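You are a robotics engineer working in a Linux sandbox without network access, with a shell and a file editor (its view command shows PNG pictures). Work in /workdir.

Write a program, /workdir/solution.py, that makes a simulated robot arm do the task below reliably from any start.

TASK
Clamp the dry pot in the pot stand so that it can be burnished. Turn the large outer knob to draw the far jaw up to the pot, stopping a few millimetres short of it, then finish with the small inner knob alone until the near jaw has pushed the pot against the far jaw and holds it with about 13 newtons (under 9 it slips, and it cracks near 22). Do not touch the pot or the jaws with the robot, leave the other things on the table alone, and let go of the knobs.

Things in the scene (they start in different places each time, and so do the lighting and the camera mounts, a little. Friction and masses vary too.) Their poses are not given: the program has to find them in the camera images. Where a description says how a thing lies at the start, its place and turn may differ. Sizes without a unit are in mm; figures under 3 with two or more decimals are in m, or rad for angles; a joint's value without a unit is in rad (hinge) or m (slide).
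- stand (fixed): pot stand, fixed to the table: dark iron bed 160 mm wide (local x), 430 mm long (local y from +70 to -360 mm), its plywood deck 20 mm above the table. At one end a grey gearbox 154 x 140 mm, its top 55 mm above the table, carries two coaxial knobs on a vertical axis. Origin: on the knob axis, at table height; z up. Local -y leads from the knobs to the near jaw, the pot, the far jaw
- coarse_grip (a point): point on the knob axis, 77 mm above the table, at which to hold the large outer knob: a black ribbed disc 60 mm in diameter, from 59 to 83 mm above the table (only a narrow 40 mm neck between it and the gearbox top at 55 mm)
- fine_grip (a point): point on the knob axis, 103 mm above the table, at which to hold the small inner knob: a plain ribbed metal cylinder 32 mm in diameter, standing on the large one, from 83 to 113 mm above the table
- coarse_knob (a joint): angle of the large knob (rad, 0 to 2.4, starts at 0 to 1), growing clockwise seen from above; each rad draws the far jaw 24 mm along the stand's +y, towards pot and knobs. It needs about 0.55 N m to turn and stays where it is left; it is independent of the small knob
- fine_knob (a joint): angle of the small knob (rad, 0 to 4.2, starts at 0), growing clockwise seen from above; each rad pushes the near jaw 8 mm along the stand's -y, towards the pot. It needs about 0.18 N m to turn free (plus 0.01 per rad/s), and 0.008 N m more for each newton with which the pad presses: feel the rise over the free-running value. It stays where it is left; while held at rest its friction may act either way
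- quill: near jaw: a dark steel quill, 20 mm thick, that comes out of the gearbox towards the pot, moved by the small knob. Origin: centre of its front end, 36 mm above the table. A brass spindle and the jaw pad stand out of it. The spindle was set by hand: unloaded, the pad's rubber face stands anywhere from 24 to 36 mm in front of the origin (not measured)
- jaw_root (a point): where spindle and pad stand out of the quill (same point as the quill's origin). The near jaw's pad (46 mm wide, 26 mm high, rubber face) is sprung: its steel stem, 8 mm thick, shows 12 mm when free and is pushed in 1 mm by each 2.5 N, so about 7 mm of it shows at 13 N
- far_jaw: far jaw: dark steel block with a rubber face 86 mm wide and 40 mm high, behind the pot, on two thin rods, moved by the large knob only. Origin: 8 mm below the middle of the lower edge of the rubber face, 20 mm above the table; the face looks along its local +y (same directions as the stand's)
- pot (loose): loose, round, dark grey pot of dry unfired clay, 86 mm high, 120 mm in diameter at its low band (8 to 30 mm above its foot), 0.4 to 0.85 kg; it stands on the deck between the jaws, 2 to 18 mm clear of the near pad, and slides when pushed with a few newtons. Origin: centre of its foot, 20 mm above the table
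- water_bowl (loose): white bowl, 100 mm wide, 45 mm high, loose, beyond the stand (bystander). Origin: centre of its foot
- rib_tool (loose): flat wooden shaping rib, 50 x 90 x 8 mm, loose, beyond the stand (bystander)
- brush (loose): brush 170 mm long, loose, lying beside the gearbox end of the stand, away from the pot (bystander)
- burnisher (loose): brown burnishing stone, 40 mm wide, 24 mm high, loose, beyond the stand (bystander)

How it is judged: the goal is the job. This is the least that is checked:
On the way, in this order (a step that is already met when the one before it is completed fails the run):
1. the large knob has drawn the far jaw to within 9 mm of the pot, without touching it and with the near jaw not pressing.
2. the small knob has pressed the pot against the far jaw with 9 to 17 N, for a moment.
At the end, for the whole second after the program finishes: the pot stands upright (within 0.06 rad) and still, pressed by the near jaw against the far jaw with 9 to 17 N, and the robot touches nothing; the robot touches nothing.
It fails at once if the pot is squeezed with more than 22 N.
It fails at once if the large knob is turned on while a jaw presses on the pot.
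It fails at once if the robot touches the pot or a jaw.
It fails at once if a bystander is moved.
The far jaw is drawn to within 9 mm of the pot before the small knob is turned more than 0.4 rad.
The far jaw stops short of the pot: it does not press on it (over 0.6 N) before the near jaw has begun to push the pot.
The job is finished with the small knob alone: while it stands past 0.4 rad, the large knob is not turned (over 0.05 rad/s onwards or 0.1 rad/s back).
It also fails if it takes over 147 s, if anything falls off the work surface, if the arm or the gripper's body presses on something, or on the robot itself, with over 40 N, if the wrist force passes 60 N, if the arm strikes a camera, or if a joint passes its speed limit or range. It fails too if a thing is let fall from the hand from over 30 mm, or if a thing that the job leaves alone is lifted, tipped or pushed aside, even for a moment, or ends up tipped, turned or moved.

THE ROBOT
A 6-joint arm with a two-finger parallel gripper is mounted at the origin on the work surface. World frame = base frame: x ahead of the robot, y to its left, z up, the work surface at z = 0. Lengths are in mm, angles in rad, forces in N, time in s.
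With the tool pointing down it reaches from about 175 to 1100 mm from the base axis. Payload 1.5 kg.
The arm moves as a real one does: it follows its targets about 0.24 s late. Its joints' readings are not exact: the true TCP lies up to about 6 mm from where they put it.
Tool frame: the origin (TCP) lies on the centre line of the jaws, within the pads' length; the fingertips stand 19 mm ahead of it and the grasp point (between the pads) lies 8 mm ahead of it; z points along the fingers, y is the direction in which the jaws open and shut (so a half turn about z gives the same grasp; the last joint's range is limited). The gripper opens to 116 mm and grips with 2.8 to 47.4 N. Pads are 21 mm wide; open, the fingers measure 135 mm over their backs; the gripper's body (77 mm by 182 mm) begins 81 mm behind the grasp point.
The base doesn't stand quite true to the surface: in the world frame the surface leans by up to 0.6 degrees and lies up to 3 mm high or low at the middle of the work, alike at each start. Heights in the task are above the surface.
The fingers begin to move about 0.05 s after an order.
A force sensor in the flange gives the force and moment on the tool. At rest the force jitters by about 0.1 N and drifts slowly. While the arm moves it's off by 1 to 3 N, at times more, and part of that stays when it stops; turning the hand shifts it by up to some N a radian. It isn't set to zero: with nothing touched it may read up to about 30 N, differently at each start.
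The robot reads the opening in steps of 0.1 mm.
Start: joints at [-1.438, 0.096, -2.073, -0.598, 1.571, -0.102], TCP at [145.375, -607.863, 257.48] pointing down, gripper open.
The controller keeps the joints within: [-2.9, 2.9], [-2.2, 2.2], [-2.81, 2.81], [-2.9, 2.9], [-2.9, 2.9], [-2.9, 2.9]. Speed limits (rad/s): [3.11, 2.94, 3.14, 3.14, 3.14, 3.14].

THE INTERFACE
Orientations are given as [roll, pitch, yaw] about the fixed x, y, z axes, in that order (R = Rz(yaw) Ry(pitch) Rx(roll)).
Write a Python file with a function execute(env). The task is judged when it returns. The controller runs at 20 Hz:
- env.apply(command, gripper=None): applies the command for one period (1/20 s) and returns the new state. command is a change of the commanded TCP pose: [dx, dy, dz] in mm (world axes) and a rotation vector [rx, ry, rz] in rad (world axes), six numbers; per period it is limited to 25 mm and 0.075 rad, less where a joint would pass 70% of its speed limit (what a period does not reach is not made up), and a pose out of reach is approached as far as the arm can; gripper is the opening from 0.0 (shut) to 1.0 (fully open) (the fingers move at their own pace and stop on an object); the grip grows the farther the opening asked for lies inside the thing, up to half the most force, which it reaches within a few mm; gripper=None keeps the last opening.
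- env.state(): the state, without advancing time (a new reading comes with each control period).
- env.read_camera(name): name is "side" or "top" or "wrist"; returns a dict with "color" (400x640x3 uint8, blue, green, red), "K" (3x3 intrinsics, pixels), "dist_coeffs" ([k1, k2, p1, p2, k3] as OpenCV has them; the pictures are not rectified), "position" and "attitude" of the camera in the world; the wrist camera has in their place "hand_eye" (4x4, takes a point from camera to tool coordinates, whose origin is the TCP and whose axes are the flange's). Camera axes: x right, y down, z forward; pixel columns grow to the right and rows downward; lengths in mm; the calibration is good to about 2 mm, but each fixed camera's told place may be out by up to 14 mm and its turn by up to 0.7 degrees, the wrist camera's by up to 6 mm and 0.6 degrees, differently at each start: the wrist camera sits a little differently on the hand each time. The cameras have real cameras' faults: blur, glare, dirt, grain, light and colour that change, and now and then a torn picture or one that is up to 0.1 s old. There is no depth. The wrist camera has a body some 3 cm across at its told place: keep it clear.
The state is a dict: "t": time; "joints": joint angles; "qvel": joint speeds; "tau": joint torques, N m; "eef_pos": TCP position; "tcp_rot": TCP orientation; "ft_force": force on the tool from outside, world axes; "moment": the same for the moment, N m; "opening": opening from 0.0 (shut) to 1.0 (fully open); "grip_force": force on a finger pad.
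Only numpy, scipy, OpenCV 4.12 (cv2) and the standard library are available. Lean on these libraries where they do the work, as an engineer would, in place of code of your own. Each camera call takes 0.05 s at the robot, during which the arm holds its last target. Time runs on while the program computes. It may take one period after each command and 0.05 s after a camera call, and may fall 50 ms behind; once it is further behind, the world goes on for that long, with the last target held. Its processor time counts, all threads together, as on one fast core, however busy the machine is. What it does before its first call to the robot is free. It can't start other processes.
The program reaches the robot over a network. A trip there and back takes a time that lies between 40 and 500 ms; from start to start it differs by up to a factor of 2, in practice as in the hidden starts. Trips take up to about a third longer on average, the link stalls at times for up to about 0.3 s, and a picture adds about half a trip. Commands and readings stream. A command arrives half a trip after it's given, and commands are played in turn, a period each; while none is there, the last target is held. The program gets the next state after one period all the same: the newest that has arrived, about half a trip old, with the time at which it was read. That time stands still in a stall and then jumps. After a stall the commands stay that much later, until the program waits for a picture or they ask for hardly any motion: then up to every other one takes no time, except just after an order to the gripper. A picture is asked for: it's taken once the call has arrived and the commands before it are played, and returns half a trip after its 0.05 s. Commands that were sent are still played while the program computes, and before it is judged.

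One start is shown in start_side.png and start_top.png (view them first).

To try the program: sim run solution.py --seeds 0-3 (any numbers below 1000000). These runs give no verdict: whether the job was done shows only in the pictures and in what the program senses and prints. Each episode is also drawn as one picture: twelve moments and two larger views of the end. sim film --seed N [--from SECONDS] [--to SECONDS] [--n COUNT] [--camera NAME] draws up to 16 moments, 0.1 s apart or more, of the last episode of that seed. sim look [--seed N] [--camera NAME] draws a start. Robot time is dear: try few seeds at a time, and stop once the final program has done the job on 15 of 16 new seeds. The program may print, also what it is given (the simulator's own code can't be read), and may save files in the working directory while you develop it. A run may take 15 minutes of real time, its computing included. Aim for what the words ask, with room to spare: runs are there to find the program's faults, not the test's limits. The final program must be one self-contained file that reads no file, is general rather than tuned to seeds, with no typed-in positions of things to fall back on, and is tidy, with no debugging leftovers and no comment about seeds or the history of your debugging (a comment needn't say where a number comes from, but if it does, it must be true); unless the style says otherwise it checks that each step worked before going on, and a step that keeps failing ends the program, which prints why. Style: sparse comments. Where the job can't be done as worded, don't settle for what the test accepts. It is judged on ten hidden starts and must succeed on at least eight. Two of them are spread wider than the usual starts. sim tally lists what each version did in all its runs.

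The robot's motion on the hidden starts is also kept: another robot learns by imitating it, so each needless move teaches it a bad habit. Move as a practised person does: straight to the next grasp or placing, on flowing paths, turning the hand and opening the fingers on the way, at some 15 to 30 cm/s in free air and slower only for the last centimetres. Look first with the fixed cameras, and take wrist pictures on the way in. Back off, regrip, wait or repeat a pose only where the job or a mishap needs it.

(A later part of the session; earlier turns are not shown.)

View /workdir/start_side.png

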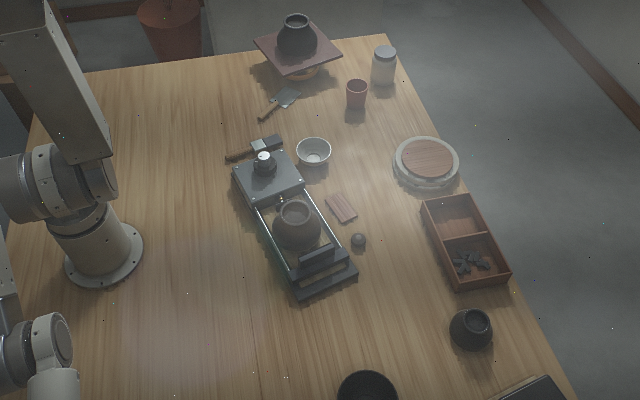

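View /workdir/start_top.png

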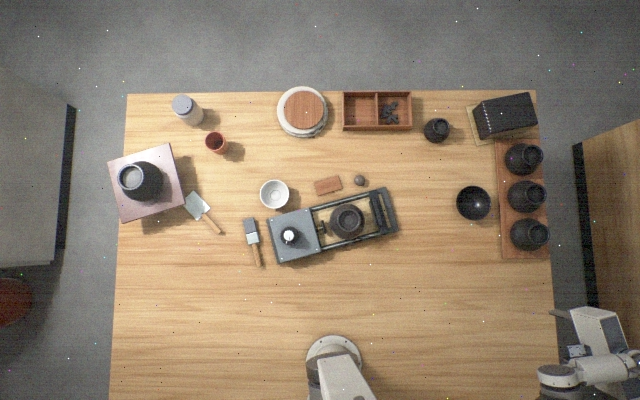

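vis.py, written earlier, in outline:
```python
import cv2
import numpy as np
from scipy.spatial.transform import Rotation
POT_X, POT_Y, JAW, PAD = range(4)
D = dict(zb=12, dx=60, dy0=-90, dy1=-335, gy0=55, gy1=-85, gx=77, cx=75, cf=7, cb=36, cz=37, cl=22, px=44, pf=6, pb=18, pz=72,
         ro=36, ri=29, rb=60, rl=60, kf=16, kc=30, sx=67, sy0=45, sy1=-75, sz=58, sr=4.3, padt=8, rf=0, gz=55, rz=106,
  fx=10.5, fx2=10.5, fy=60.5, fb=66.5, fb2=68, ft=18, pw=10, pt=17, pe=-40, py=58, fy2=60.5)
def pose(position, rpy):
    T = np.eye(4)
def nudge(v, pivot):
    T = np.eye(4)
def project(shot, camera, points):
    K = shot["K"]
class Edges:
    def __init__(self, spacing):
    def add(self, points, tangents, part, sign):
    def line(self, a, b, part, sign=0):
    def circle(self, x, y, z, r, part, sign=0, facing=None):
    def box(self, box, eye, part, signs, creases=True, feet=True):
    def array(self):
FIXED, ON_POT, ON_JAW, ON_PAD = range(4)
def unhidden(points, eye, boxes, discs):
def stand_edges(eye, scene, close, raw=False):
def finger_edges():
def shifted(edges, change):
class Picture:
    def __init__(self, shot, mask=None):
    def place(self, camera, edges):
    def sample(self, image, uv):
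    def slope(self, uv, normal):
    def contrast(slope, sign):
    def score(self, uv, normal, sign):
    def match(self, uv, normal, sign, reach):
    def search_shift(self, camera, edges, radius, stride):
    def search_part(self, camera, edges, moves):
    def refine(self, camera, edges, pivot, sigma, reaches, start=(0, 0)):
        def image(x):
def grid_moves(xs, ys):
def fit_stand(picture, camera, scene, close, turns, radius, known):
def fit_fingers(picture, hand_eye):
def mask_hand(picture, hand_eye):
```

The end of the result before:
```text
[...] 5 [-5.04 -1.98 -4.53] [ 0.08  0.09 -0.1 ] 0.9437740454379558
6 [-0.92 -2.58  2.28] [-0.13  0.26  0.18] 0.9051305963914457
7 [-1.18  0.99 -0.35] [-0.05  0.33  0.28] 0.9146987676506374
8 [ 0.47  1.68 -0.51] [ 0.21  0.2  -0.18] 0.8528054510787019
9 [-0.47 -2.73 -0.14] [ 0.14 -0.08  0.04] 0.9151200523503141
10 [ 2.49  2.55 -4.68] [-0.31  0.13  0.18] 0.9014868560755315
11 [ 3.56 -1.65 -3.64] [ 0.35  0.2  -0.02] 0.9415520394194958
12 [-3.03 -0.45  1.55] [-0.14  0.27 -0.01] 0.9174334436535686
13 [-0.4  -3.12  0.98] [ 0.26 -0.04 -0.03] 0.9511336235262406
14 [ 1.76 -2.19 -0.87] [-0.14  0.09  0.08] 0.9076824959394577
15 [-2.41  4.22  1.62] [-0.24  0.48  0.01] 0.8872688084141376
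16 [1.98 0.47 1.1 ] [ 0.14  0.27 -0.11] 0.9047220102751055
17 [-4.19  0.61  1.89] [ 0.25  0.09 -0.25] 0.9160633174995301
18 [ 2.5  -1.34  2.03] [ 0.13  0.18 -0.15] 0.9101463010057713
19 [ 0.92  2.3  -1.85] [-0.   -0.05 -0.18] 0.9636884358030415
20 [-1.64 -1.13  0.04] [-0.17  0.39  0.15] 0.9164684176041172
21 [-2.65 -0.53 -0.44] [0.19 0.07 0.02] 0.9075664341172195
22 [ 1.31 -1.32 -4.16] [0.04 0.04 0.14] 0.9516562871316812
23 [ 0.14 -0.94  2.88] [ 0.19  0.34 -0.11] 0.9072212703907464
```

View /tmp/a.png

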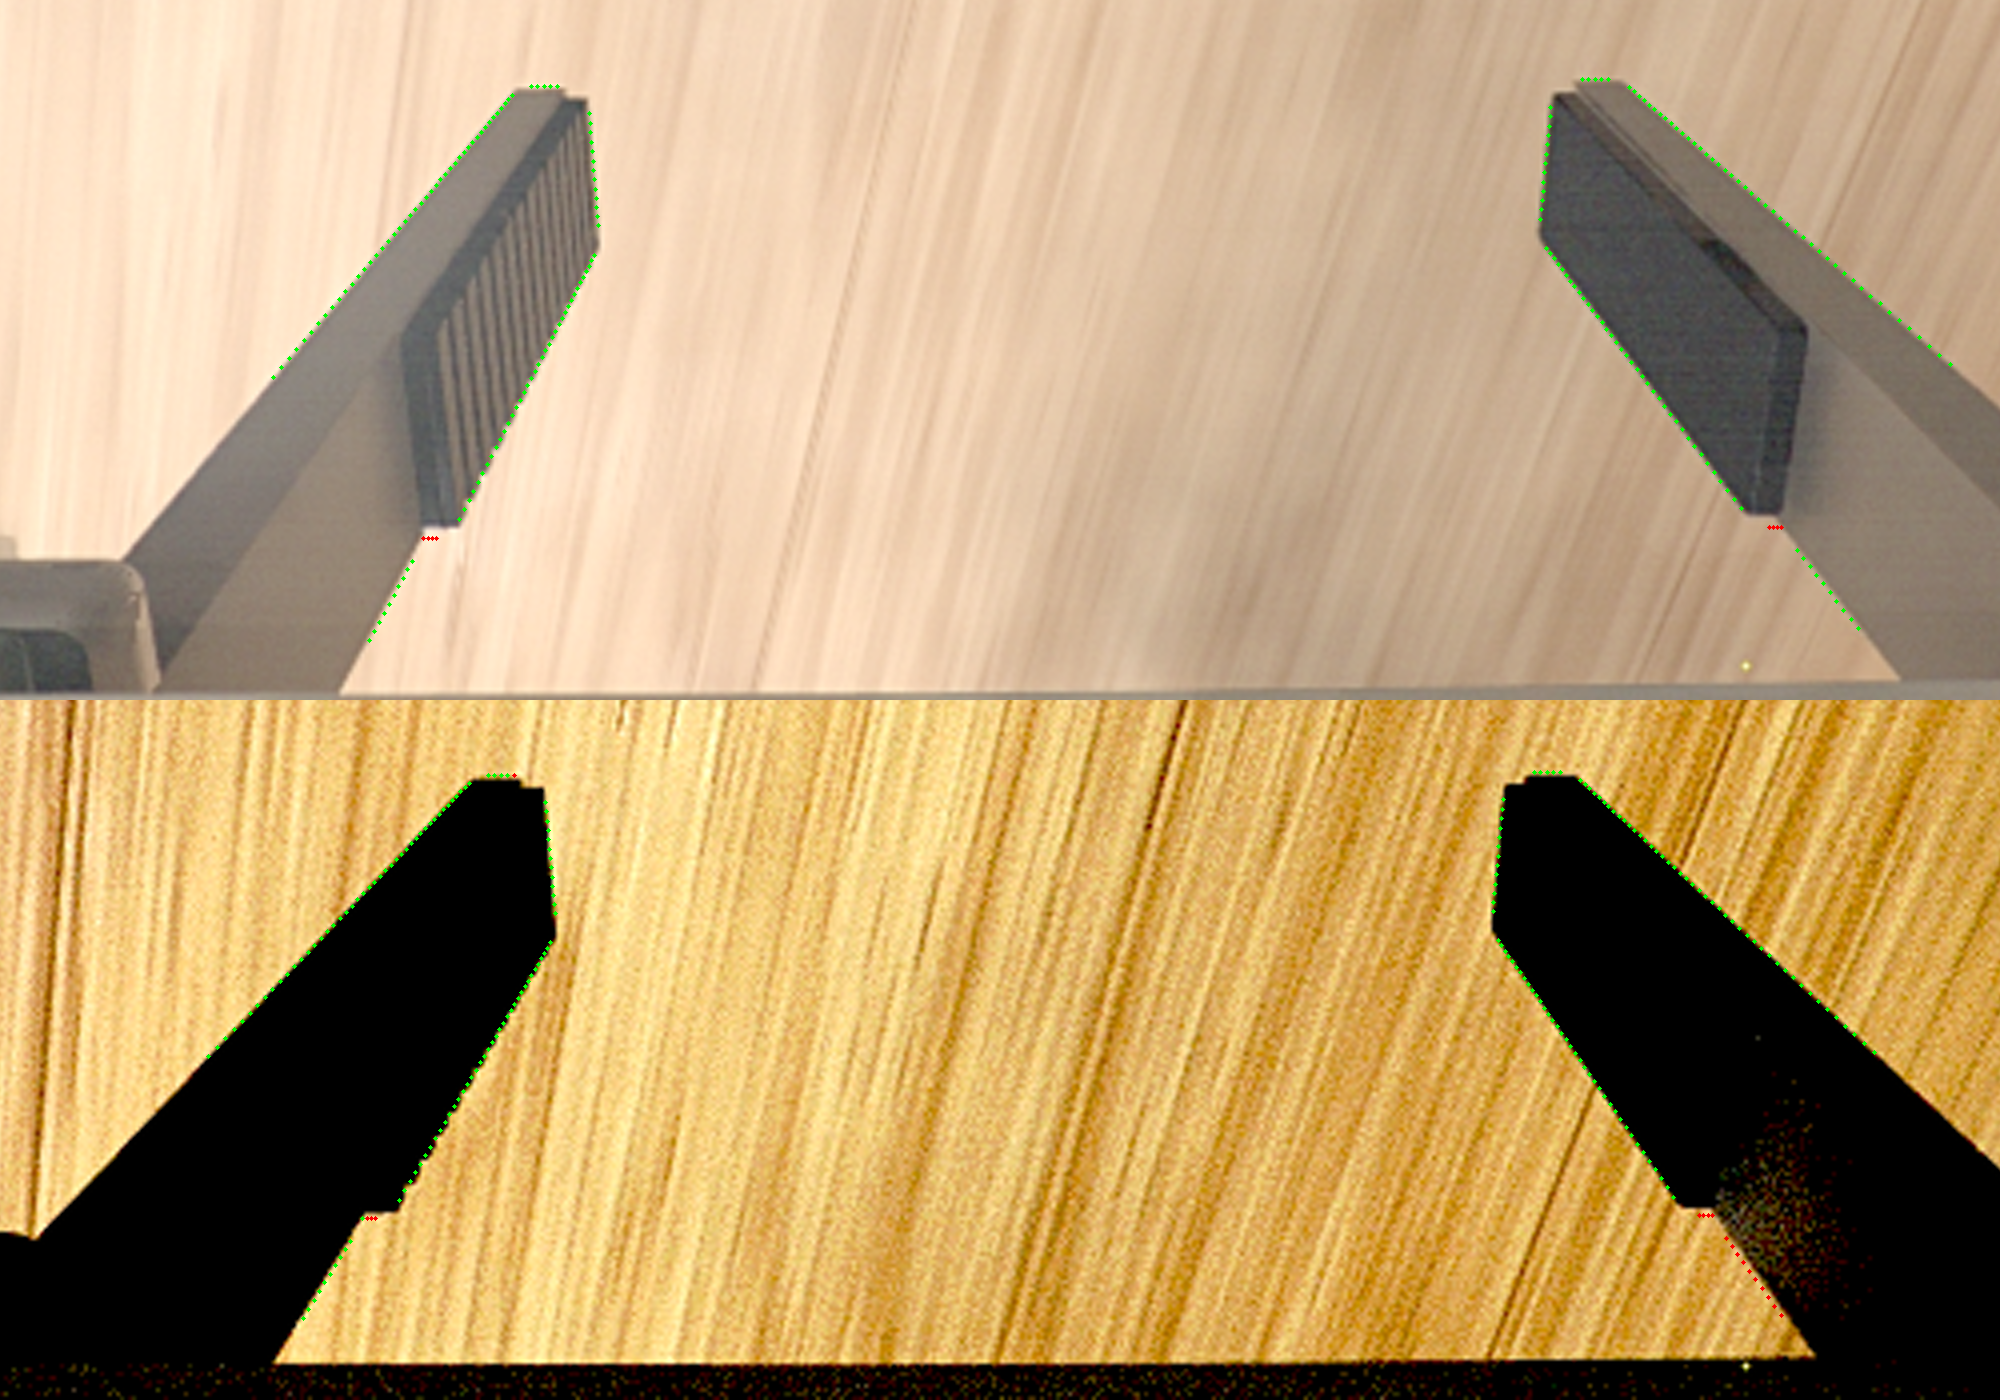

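```bash
cd /workdir; cat > cal.py <<'E'
import vis
from vis import *
import pickle,glob,sys
np.set_printoptions(precision=2,suppress=True,linewidth=200)
D['pe']=-38.5
free=[k for k in D if k not in ('rf','py','rz','cx','px')];Z=np.zeros(3)
d0=np.array([D[k] for k in free],float)
x=list(d0);x0=list(d0);sig=[.3 if k in('gz','rl') else 3 for k in free]
def block(v,s):
    i=len(x);x.extend(v);x0.extend(v);sig.extend(s);return list(range(i,i+len(v)))
items=[];info=[]
HS=[2.5]*3+[.005]*3
for f in sorted(glob.glob('data/p1_*')):
    a=pickle.load(open(f,'rb'));_,X,Y,yaw=a['b'];S=pose([X,Y,0],[0,0,yaw])
    c=a['side'][0];T=pose(c['position'],c['attitude']);cam,sc,sup=fit_stand(Picture(c),np.linalg.inv(S)@T,[0,-188,-295,-120],False,[-.06,-.03,0,.03,.06],14,False)
    S=T@np.linalg.inv(cam);sc[3]=sc[1]+68
    H,_=fit_fingers(Picture(a['wrist'][2]),a['wrist'][2]['hand_eye']);H0=a['wrist'][2]['hand_eye']
    c=a['wrist'][2];T=pose(c['s']['eef_pos'],c['s']['tcp_rot'])@H;p=Picture(c);mask_hand(p,H);S=pose(S[:3,3]*[1,1,0],[0,0,np.arctan2(S[1,0],S[0,0])])
    cam,sc,sup=fit_stand(p,np.linalg.inv(S)@T,sc,True,[-.02,0,.02],40,True);S=T@np.linalg.inv(cam);print(sc,sup)
    iS=block([0]*6,[20]*3+[.03]*3);iH=block([0]*6,HS);isc=block(sc,[20]*4);info.append((f,iS,iH,isc,S))
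    x[iH[0]:iH[0]+6]=np.r_[(H-H0)[:3,3],Rotation.from_matrix(H[:3,:3]@H0[:3,:3].T).as_rotvec()]
    for c in a['wrist']:
        p=Picture(c);mask_hand(p,H);iA=block([0]*6,[.7]*3+[.002]*3);ig=block([0],[.3]);T=pose(c['s']['eef_pos'],c['s']['tcp_rot'])
        items.append(('s',p,iS+iH+iA+isc+ig,S,T,H0));items.append(('f',Picture(c),iH+ig,None,None,H0))
c=pickle.load(open('data/p0_95226770.pkl','rb'))['wrist'][0]
for s in range(2,24):
    c=dict(c,color=cv2.imread(f'looks/wrist_{s}.png'));p=Picture(c);H0=c['hand_eye'];H,sup=fit_fingers(p,H0);iH=block([0]*6,HS)
    x[iH[0]:iH[0]+6]=np.r_[(H-H0)[:3,3],Rotation.from_matrix(H[:3,:3]@H0[:3,:3].T).as_rotvec()]
    items.append(('f',p,iH+block([0],[.3]),None,None,H0))
x,x0,sig=map(lambda v:np.array(v,float),(x,x0,sig));nd=len(free)
def model(it,v,eye=None):
    D.update(zip(free,v[:nd]));v=v[nd:];kind,p,idx,S,T,H0=it
    if kind=='f': e=finger_edges();return nudge(v[:6],H0[:3,3])@H0,e,np.ones(len(e),bool)
    cam=np.linalg.inv(S@nudge(v[:6],Z))@T@nudge(v[12:18],Z)@nudge(v[6:12],H0[:3,3])@H0
    return (cam,*stand_edges(cam[:3,3] if eye is None else eye,v[18:22],True,True))
for reach in (4,3,3,2,2,1.5,1.5,1.2,1,1,1):
    A=np.diag(sig**-2);b=(x0-x)/sig**2;tot=[]
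    for it in items:
        idx=np.array(list(range(nd))+it[2]);v=x[idx];p=it[1];cam,e,m=model(it,v);uv,n=p.place(cam,e[m]);off,w,pol=p.match(uv,n,e[m,7],reach)
        J=np.zeros((len(uv),len(v)))
        for k in range(len(v)-1):
            h=sig[idx[k]]*1e-4;vv=v.copy();vv[k]+=h;c2,e2,_=model(it,vv,cam[:3,3])
            if len(e2)==len(e): J[:,k]=((project(p.shot,c2,e2[m,:3])-uv)*n).sum(1)/h
        J[:,-1]=-pol;r=off+pol*v[-1];p.dbg=(e[m],uv,n,r,w,0,0);w=w/(1+(r/reach)**2)**2/(1 if it[0]=='s' else 2)
        A[np.ix_(idx,idx)]+=J.T@(J*w[:,None]);b[idx]+=J.T@(w*r);tot.append(w.sum())
    x+=np.linalg.solve(A,b);print(reach,sum(tot))
sd=np.sqrt(np.diag(np.linalg.inv(A)))
print(', '.join('%s=%.1f'%(k,v) for k,v in zip(free,x)));print(sd[:nd])
for f,iS,iH,isc,S in info:
    S=S@nudge(x[iS],Z);print(f,S[:3,3],Rotation.from_matrix(S[:3,:3]).as_euler('xyz',degrees=True),x[iH][:3],np.degrees(x[iH][3:]),x[isc])
for it in items:
    if it[0]=='s':print(x[it[2]][12:15],np.degrees(x[it[2]][15:18]),x[it[2]][-1].round(2))
ims=[draw(it[1]) for it in items if it[0]=='s']
cv2.imwrite('/tmp/a.png',np.vstack([ims[10][150:1000],ims[1][150:1000]]))
E
OMP_NUM_THREADS=1 python3 cal.py
```

View /tmp/a.png

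```text
[  -3.75 -194.48 -290.46 -130.53] [0.74 0.44 0.45 0.44]
[  -1.18 -193.62 -284.83 -132.22] [0.61 0.35 0.66 0.73]
4 8232.61549819045
3 8787.205858029756
3 9124.492182491831
2 8784.298876916153
2 8888.19337470744
1.5 8493.172578657495
1.5 8541.828836125547
1.2 8166.767517005707
1 7832.197521460836
1 7884.568386584104
1 7921.77742735335
zb=13.7, dx=59.9, dy0=-89.5, dy1=-334.6, gy0=54.6, gy1=-82.7, gx=76.6, cf=8.0, cb=37.9, cz=37.2, cl=22.2, pf=6.4, pb=18.3, pz=71.9, ro=36.8, ri=31.4, rb=58.0, rl=59.4, kf=15.9, kc=30.1, sx=66.1, sy0=44.6, sy1=-73.6, sz=57.6, sr=3.6, padt=7.6, gz=54.5, fx=10.3, fx2=10.0, fy=60.5, fb=67.0, fb2=69.0, ft=18.9, pw=9.7, pt=17.4, pe=-38.1, fy2=61.1
[0.21 0.06 0.11 0.13 0.1  0.09 0.07 0.15 0.11 0.23 0.43 0.12 0.12 0.19 0.05 0.05 0.09 0.09 0.07 0.09 0.1  0.15 0.13 0.25 0.06 0.22 0.15 0.24 0.33 3.   0.28 0.31 0.89 0.17 0.5  0.5  0.2 ]
data/p1_393_294.pkl [413.46 281.17   3.32] [-0.    0.3  28.65] [ 1.97  3.01 -0.52] [-0.21  0.12  0.18] [  -1.51 -194.1  -288.89 -128.89]
data/p1_461_65.pkl [457.93  69.27   3.49] [-0.52  0.09  1.57] [ 3.01 -3.33  0.34] [-0.49  0.04  0.31] [   2.26 -192.49 -284.7  -132.86]
[-0.49  0.51  0.66] [ 0.12  0.01 -0.02] -0.14
[ 0.31  0.32 -0.68] [ 0.11 -0.03 -0.06] -0.08
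[-0.75 -0.05  1.39] [-0.11 -0.09 -0.03] -0.07
[ 0.63 -0.06 -0.66] [-0.12  0.05 -0.01] 0.04
[-0.24  0.59 -0.01] [ 0.   -0.01 -0.05] -0.05
[ 0.02  0.83 -1.49] [-0.06 -0.05  0.08] -0.14
[ 0.52 -0.12  0.79] [0.14 0.02 0.03] -0.1
[-0.85  0.17  0.17] [-0.09 -0.04  0.02] 0.16
[ 0.22 -0.48 -0.19] [-0.04 -0.04  0.06] 0.11
[-0.77  0.54  1.  ] [ 0.03 -0.07 -0.02] 0.09
[ 0.78  0.15 -1.27] [-0.01  0.12 -0.07] 0.16
[ 0.08  0.89 -0.13] [-0.05  0.03 -0.01] 0.13
[-0.48  0.57  0.23] [-0.05 -0.03  0.  ] 0.04
[ 0.84 -0.41  0.2 ] [ 0.05  0.09 -0.06] 0.16
```

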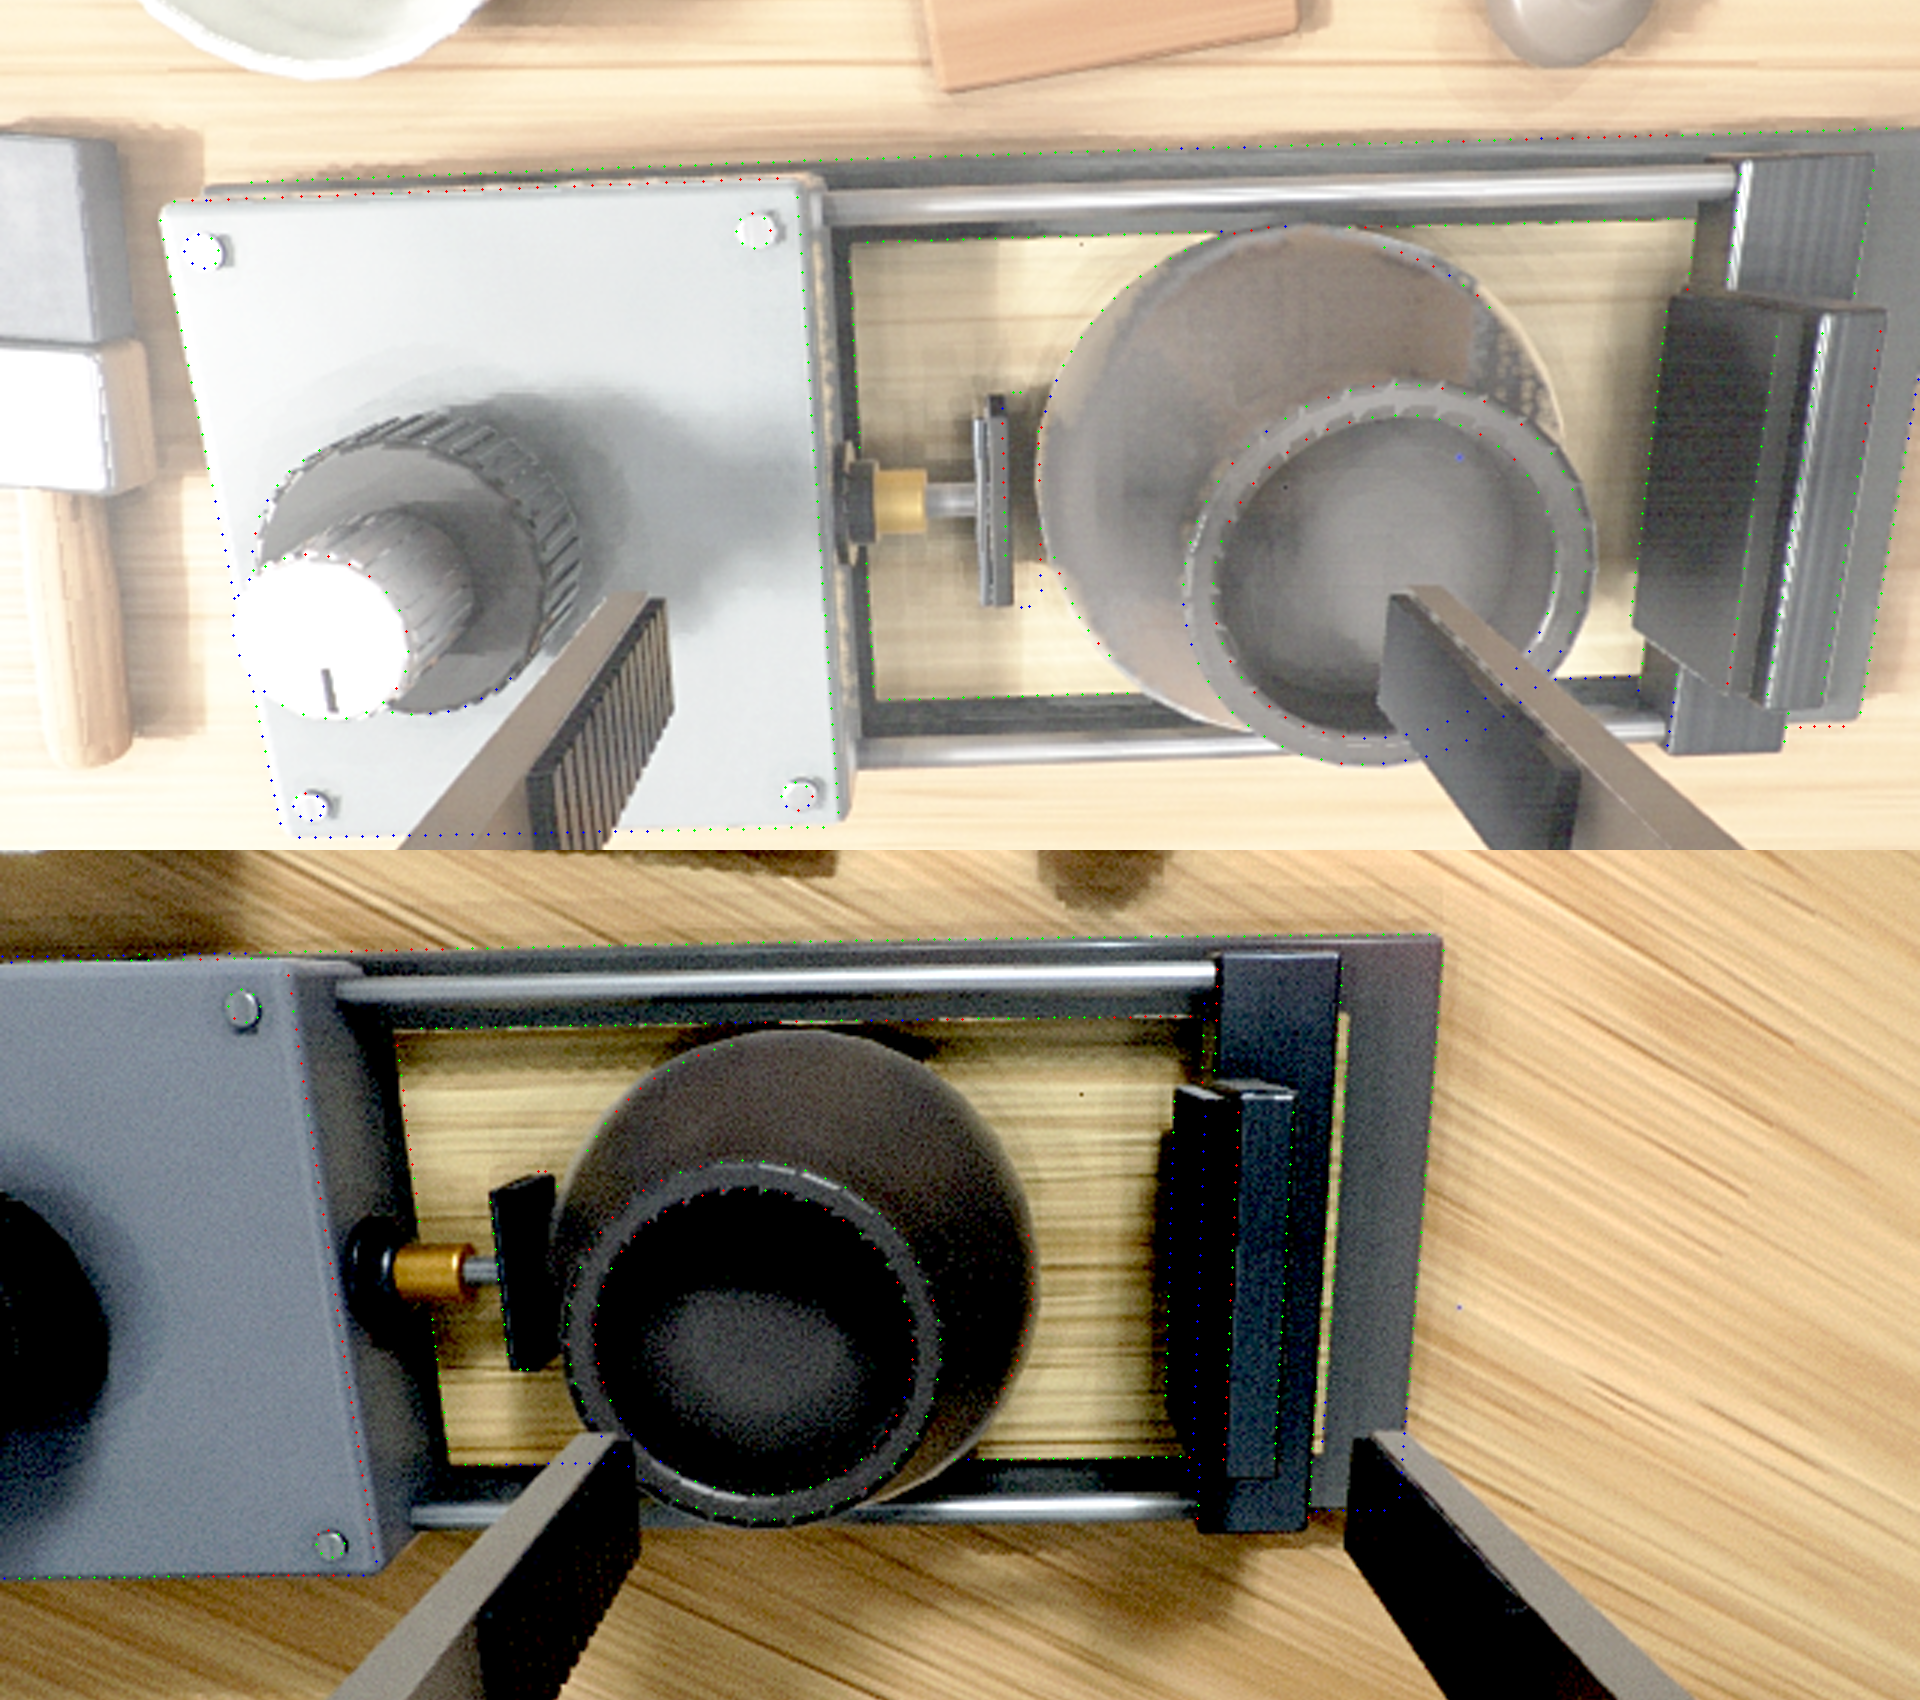

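```bash
cd /workdir; python3 - <<'E'
s=open('vis.py').read()
s=s.replace("\n\n\ndef pose(","""
D.update(zb=14, dx=60, dy0=-89.5, dy1=-334.7, gy0=54.7, gy1=-83.5, gx=76.6, cf=8.0, cb=38, cz=37.5, cl=22.2, pf=6.5, pb=18.5, pz=72, ro=36.8, ri=31, rb=59, rl=59.5, sx=66.1, sy0=44.6, sy1=-73.8, sz=57.6, sr=3.6, padt=7.6, gz=54.7, fx=10.3, fx2=10.0, fy=60.5, fb=67.0, fb2=69.0, ft=18.9, pw=9.7, pt=17.4, pe=-38.1, fy2=61.1)


def pose(""",1)
open('vis.py','w').write(s)
E
(sed -n '/^def find_stand/,$p' lib0.py | cat vis.py - ; echo "Rot=Rotation"; cat mot0.py) > probe2.py; cat >> probe2.py <<'E'
import pickle
def execute(env):
    np.set_printoptions(precision=2,suppress=True,linewidth=200)
    out={'top':[env.read_camera('top')],'side':[env.read_camera('side')],'wrist':[]}
    b,_=find_stand(out['top'][0]);out['b']=b
    _,x,y,a=b;arm=Arm(env);S=pose([x,y,0],[0,0,a]);Ss=[];scs=[]
    def flat(S): return pose(S[:3,3]*[1,1,0],[0,0,np.arctan2(S[1,0],S[0,0])])
    for n in ['top','side']:
        c=out[n][0];T=pose(c['position'],c['attitude'])
        cam,sc,sup=fit_stand(Picture(c),np.linalg.inv(S)@T,[0,-188,-295,-120],False,[-.06,-.03,0,.03,.06],14,False);print(n,sc,sup)
        Ss.append(T@np.linalg.inv(cam));scs.append(sc)
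    S=flat((Ss[0]+Ss[1])/2);sc=np.mean(scs,0);sc[3]=sc[1]+70;a=np.arctan2(S[1,0],S[0,0]);gap=sc[1]-60-sc[2]
    L=lambda u,v,z:(S@[u,v,z,1])[:3]
    def shot():
        arm.wait(10);c=env.read_camera('wrist');c['s']=env.state();out['wrist'].append(c)
        p=Picture(c);H,fs=fit_fingers(p,c['hand_eye']);mask_hand(p,H);T=pose(c['s']['eef_pos'],c['s']['tcp_rot'])@H
        cam,sc2,sup=fit_stand(p,np.linalg.inv(S)@T,sc,True,[-.02,0,.02],40,True);S2=T@np.linalg.inv(cam);print('wrist',(S2@[0,0,100,1])[:3],sc2,sup,fs);return S2
    arm.move(L(0,-230,190),a,300);shot()
    arm.move(L(0,-120,170),a);shot()
    y0=np.arctan2(y,x)-.13+1.6
    arm.move(L(0,0,150),y0);S=shot()
    arm.tag='down';arm.move(L(0,0,85),y0,100,g=.75);arm.wait(10)
    arm.tag='grip';arm.wait(30,.4)
    p=arm.p.copy()
    for d in ([1,0,0],[0,1,0]):
        arm.tag='stiff';arm.move(p+d,y0);arm.wait(10);arm.move(p,y0);arm.wait(10)
    arm.tag='coarse';y1=y0-(gap-4.5)/24;arm.move(p,y1,w=.7);arm.wait(15)
    for n in ['top','side']: out[n].append(env.read_camera(n))
    arm.tag='open';arm.wait(20,.65);arm.tag='up';arm.move(L(0,0,111),y0,g=.45);arm.wait(10)
    arm.tag='grip2';arm.wait(25,.15);arm.tag='fine';m=[]
    for i in range(200):
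        st=arm.step(arm.p,arm.yaw-.025*min(1,(i+1)/5));m.append(st['moment'][2])
        if i>35 and np.mean(m[-3:])-np.mean(m[20:30])>.085 or y0-arm.yaw>3.8: break
    arm.tag='hold';arm.wait(20);arm.tag='open2';arm.wait(15,1.);arm.move(L(0,0,170),arm.yaw)
    for n in ['top','side']: out[n].append(env.read_camera(n))
    sc[1]-=4.5;sc[2]=sc[1]-60;sc[3]=sc[1]+60
    S=flat(S);arm.move(L(0,-120,170),a);shot();arm.move(L(0,-230,190),a);shot()
    out['log']=arm.log
    n='data/p2_%d_%d.pkl'%(x,y);print(n);pickle.dump(out,open(n,'wb'))
E
sim run probe2.py --seeds 2-3
cat > plot.py <<'E'
import numpy as np,cv2
def plot(panels,fn,W=1800,H=230):
    ims=[]
    for title,x,ys in panels:
        im=np.full((H,W,3),255,'u1');ys=np.atleast_2d(ys);x=np.array(x);lo,hi=np.nanmin(ys),np.nanmax(ys)+1e-9
        X=lambda v:(v-x.min())/(np.ptp(x)+1e-9)*(W-80)+70;Y=lambda v:H-20-(v-lo)/(hi-lo)*(H-35)
        def ticks(a,b,n):
            s=10**np.floor(np.log10((b-a)/n));s*=[k for k in(1,2,5,10) if (b-a)/(s*k)<=n][0];return np.arange(np.ceil(a/s)*s,b,s)
        for v in ticks(lo,hi,8):cv2.line(im,(70,int(Y(v))),(W,int(Y(v))),(220,)*3);cv2.putText(im,'%.3g'%round(v,6),(2,int(Y(v))+4),0,.45,(0,0,0))
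        for v in ticks(x.min(),x.max(),W//60):cv2.line(im,(int(X(v)),0),(int(X(v)),H-20),(220,)*3);cv2.putText(im,'%.3g'%round(v,6),(int(X(v))-10,H-5),0,.45,(0,0,0))
        for y,c in zip(ys,[(0,0,255),(0,160,0),(255,0,0),(0,0,0),(0,160,200)]):cv2.polylines(im,[np.c_[X(x),Y(y)].astype('i4')],False,c,1,cv2.LINE_AA)
        cv2.putText(im,title,(80,15),0,.55,(0,0,0));ims.append(im)
    im=np.vstack(ims)
    if fn:cv2.imwrite(fn,im)
    return im
E
python3 - <<'E'
from plot import *
import pickle,glob
for k,f in enumerate(sorted(glob.glob('data/p2_*'))):
    L=[l for l in pickle.load(open(f,'rb'))['log'] if l['tag']];L=L[:[l['tag'] for l in L].index('open2')+20];g=lambda k:np.array([l[k] for l in L]);t=g('t')
    print(f,[(l['tag'],round(l['t'],1)) for l,m in zip(L[1:],L) if l['tag']!=m['tag']])
    plot([('F',t,(g('ft_force')-g('ft_force')[20]).T),('Mz',t,g('moment')[:,2]-g('moment')[20,2]),('Mxy',t,(g('moment')-g('moment')[20]).T[:2]),('q6, -cy',t,[g('joints')[:,5]-g('joints')[0,5],g('cy')[0]-g('cy')]),('pos err',t,np.clip(g('eef_pos')-g('cp'),-3,3).T),('open mm/ grip',t,[g('opening')*116,g('grip_force')]),('tau6',t,g('tau')[:,5])],f'/tmp/m{k}.png')
E
```

View /tmp/m0.png

View /tmp/m1.png

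```text
seed 2: stopped at 21.88 s: the force at the wrist passed 60 N (21.88 s, 0.65 s of it while the program computed)
  peaks (forces smoothed over 0.04 s; joint_speed as a share of its limit): {'wrist_N': 60.1, 'joint_speed': 0.34}
  printed:
    top [   1.66 -192.79 -278.2  -120.  ] [0.88 0.63 0.71 0.  ]
    side [   0.63 -192.35 -278.97 -120.  ] [0.8  0.77 0.81 0.  ]
    wrist [461.39  97.43 102.86] [   0.88 -194.03 -279.65 -127.67] [0.81 0.62 0.7  0.4 ] 0.7257272902984458
    wrist [460.11  97.92 102.03] [   0.75 -193.95 -280.14 -132.49] [0.8  0.52 0.54 0.52] 0.5672221240398784
    wrist [459.98  96.94 102.66] [  -4.85 -200.57 -286.58 -112.21] [0.65 0.   0.   0.45] 0.8364779243528581
seed 3: stopped at 25.45 s: the force at the wrist passed 60 N (25.45 s, 0.59 s of it while the program computed)
  peaks (forces smoothed over 0.04 s; joint_speed as a share of its limit): {'wrist_N': 60.02, 'joint_speed': 0.35}
  printed:
    top [  -4.7  -193.47 -292.76 -120.  ] [0.87 0.68 0.73 0.  ]
    side [  -3.55 -193.99 -293.5  -120.  ] [0.86 0.79 0.82 0.  ]
    wrist [567.    62.54 102.77] [  -3.98 -195.88 -293.91 -123.83] [0.87 0.65 0.71 0.57] 0.8881493858272227
    wrist [565.52  61.62 103.75] [  -3.62 -193.89 -293.43 -122.33] [0.77 0.57 0.78 0.98] 0.7742781381958601
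    wrist [564.79  62.55 103.14] [   1.01 -185.24 -301.13 -113.82] [0.65 0.22 0.   0.57] 0.824149922101235
seed 2 drawn, picture: /workdir/pics/film_6_2.png
seed 3 drawn, picture: /workdir/pics/film_6_3.png
2 run
```

```text
The path /tmp/m0.png does not exist. Please provide a valid path.
```

```text
The path /tmp/m1.png does not exist. Please provide a valid path.
```

View /workdir/pics/film_6_2.png

```bash
cd /workdir; sim film --seed 2 --from 14 --to 21.9 --n 16 --camera wrist
```

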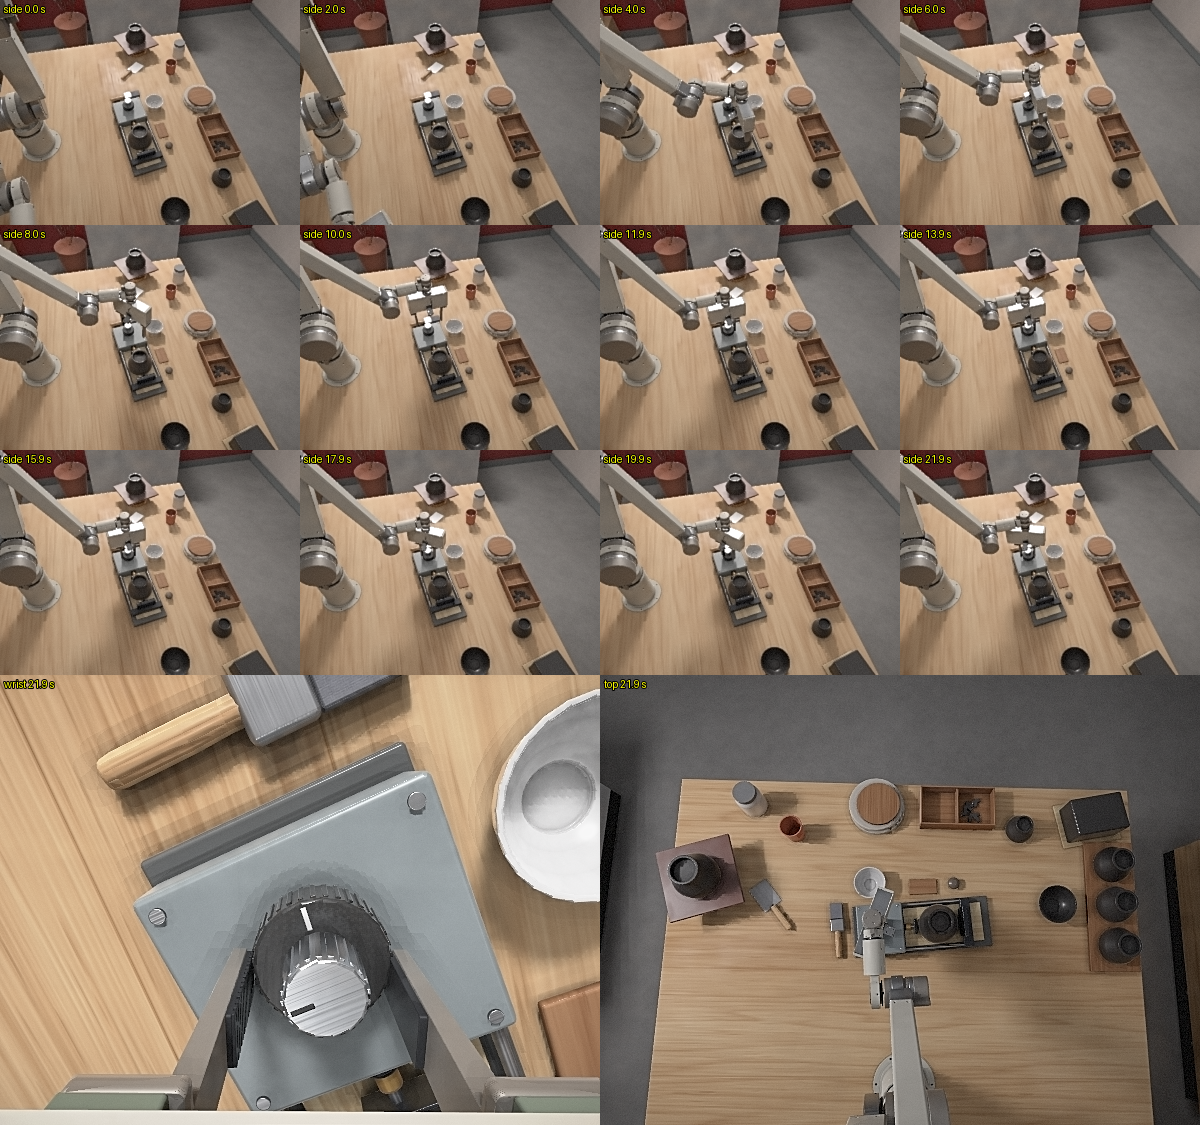

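```text
picture: /workdir/pics/part_0_2.png
```

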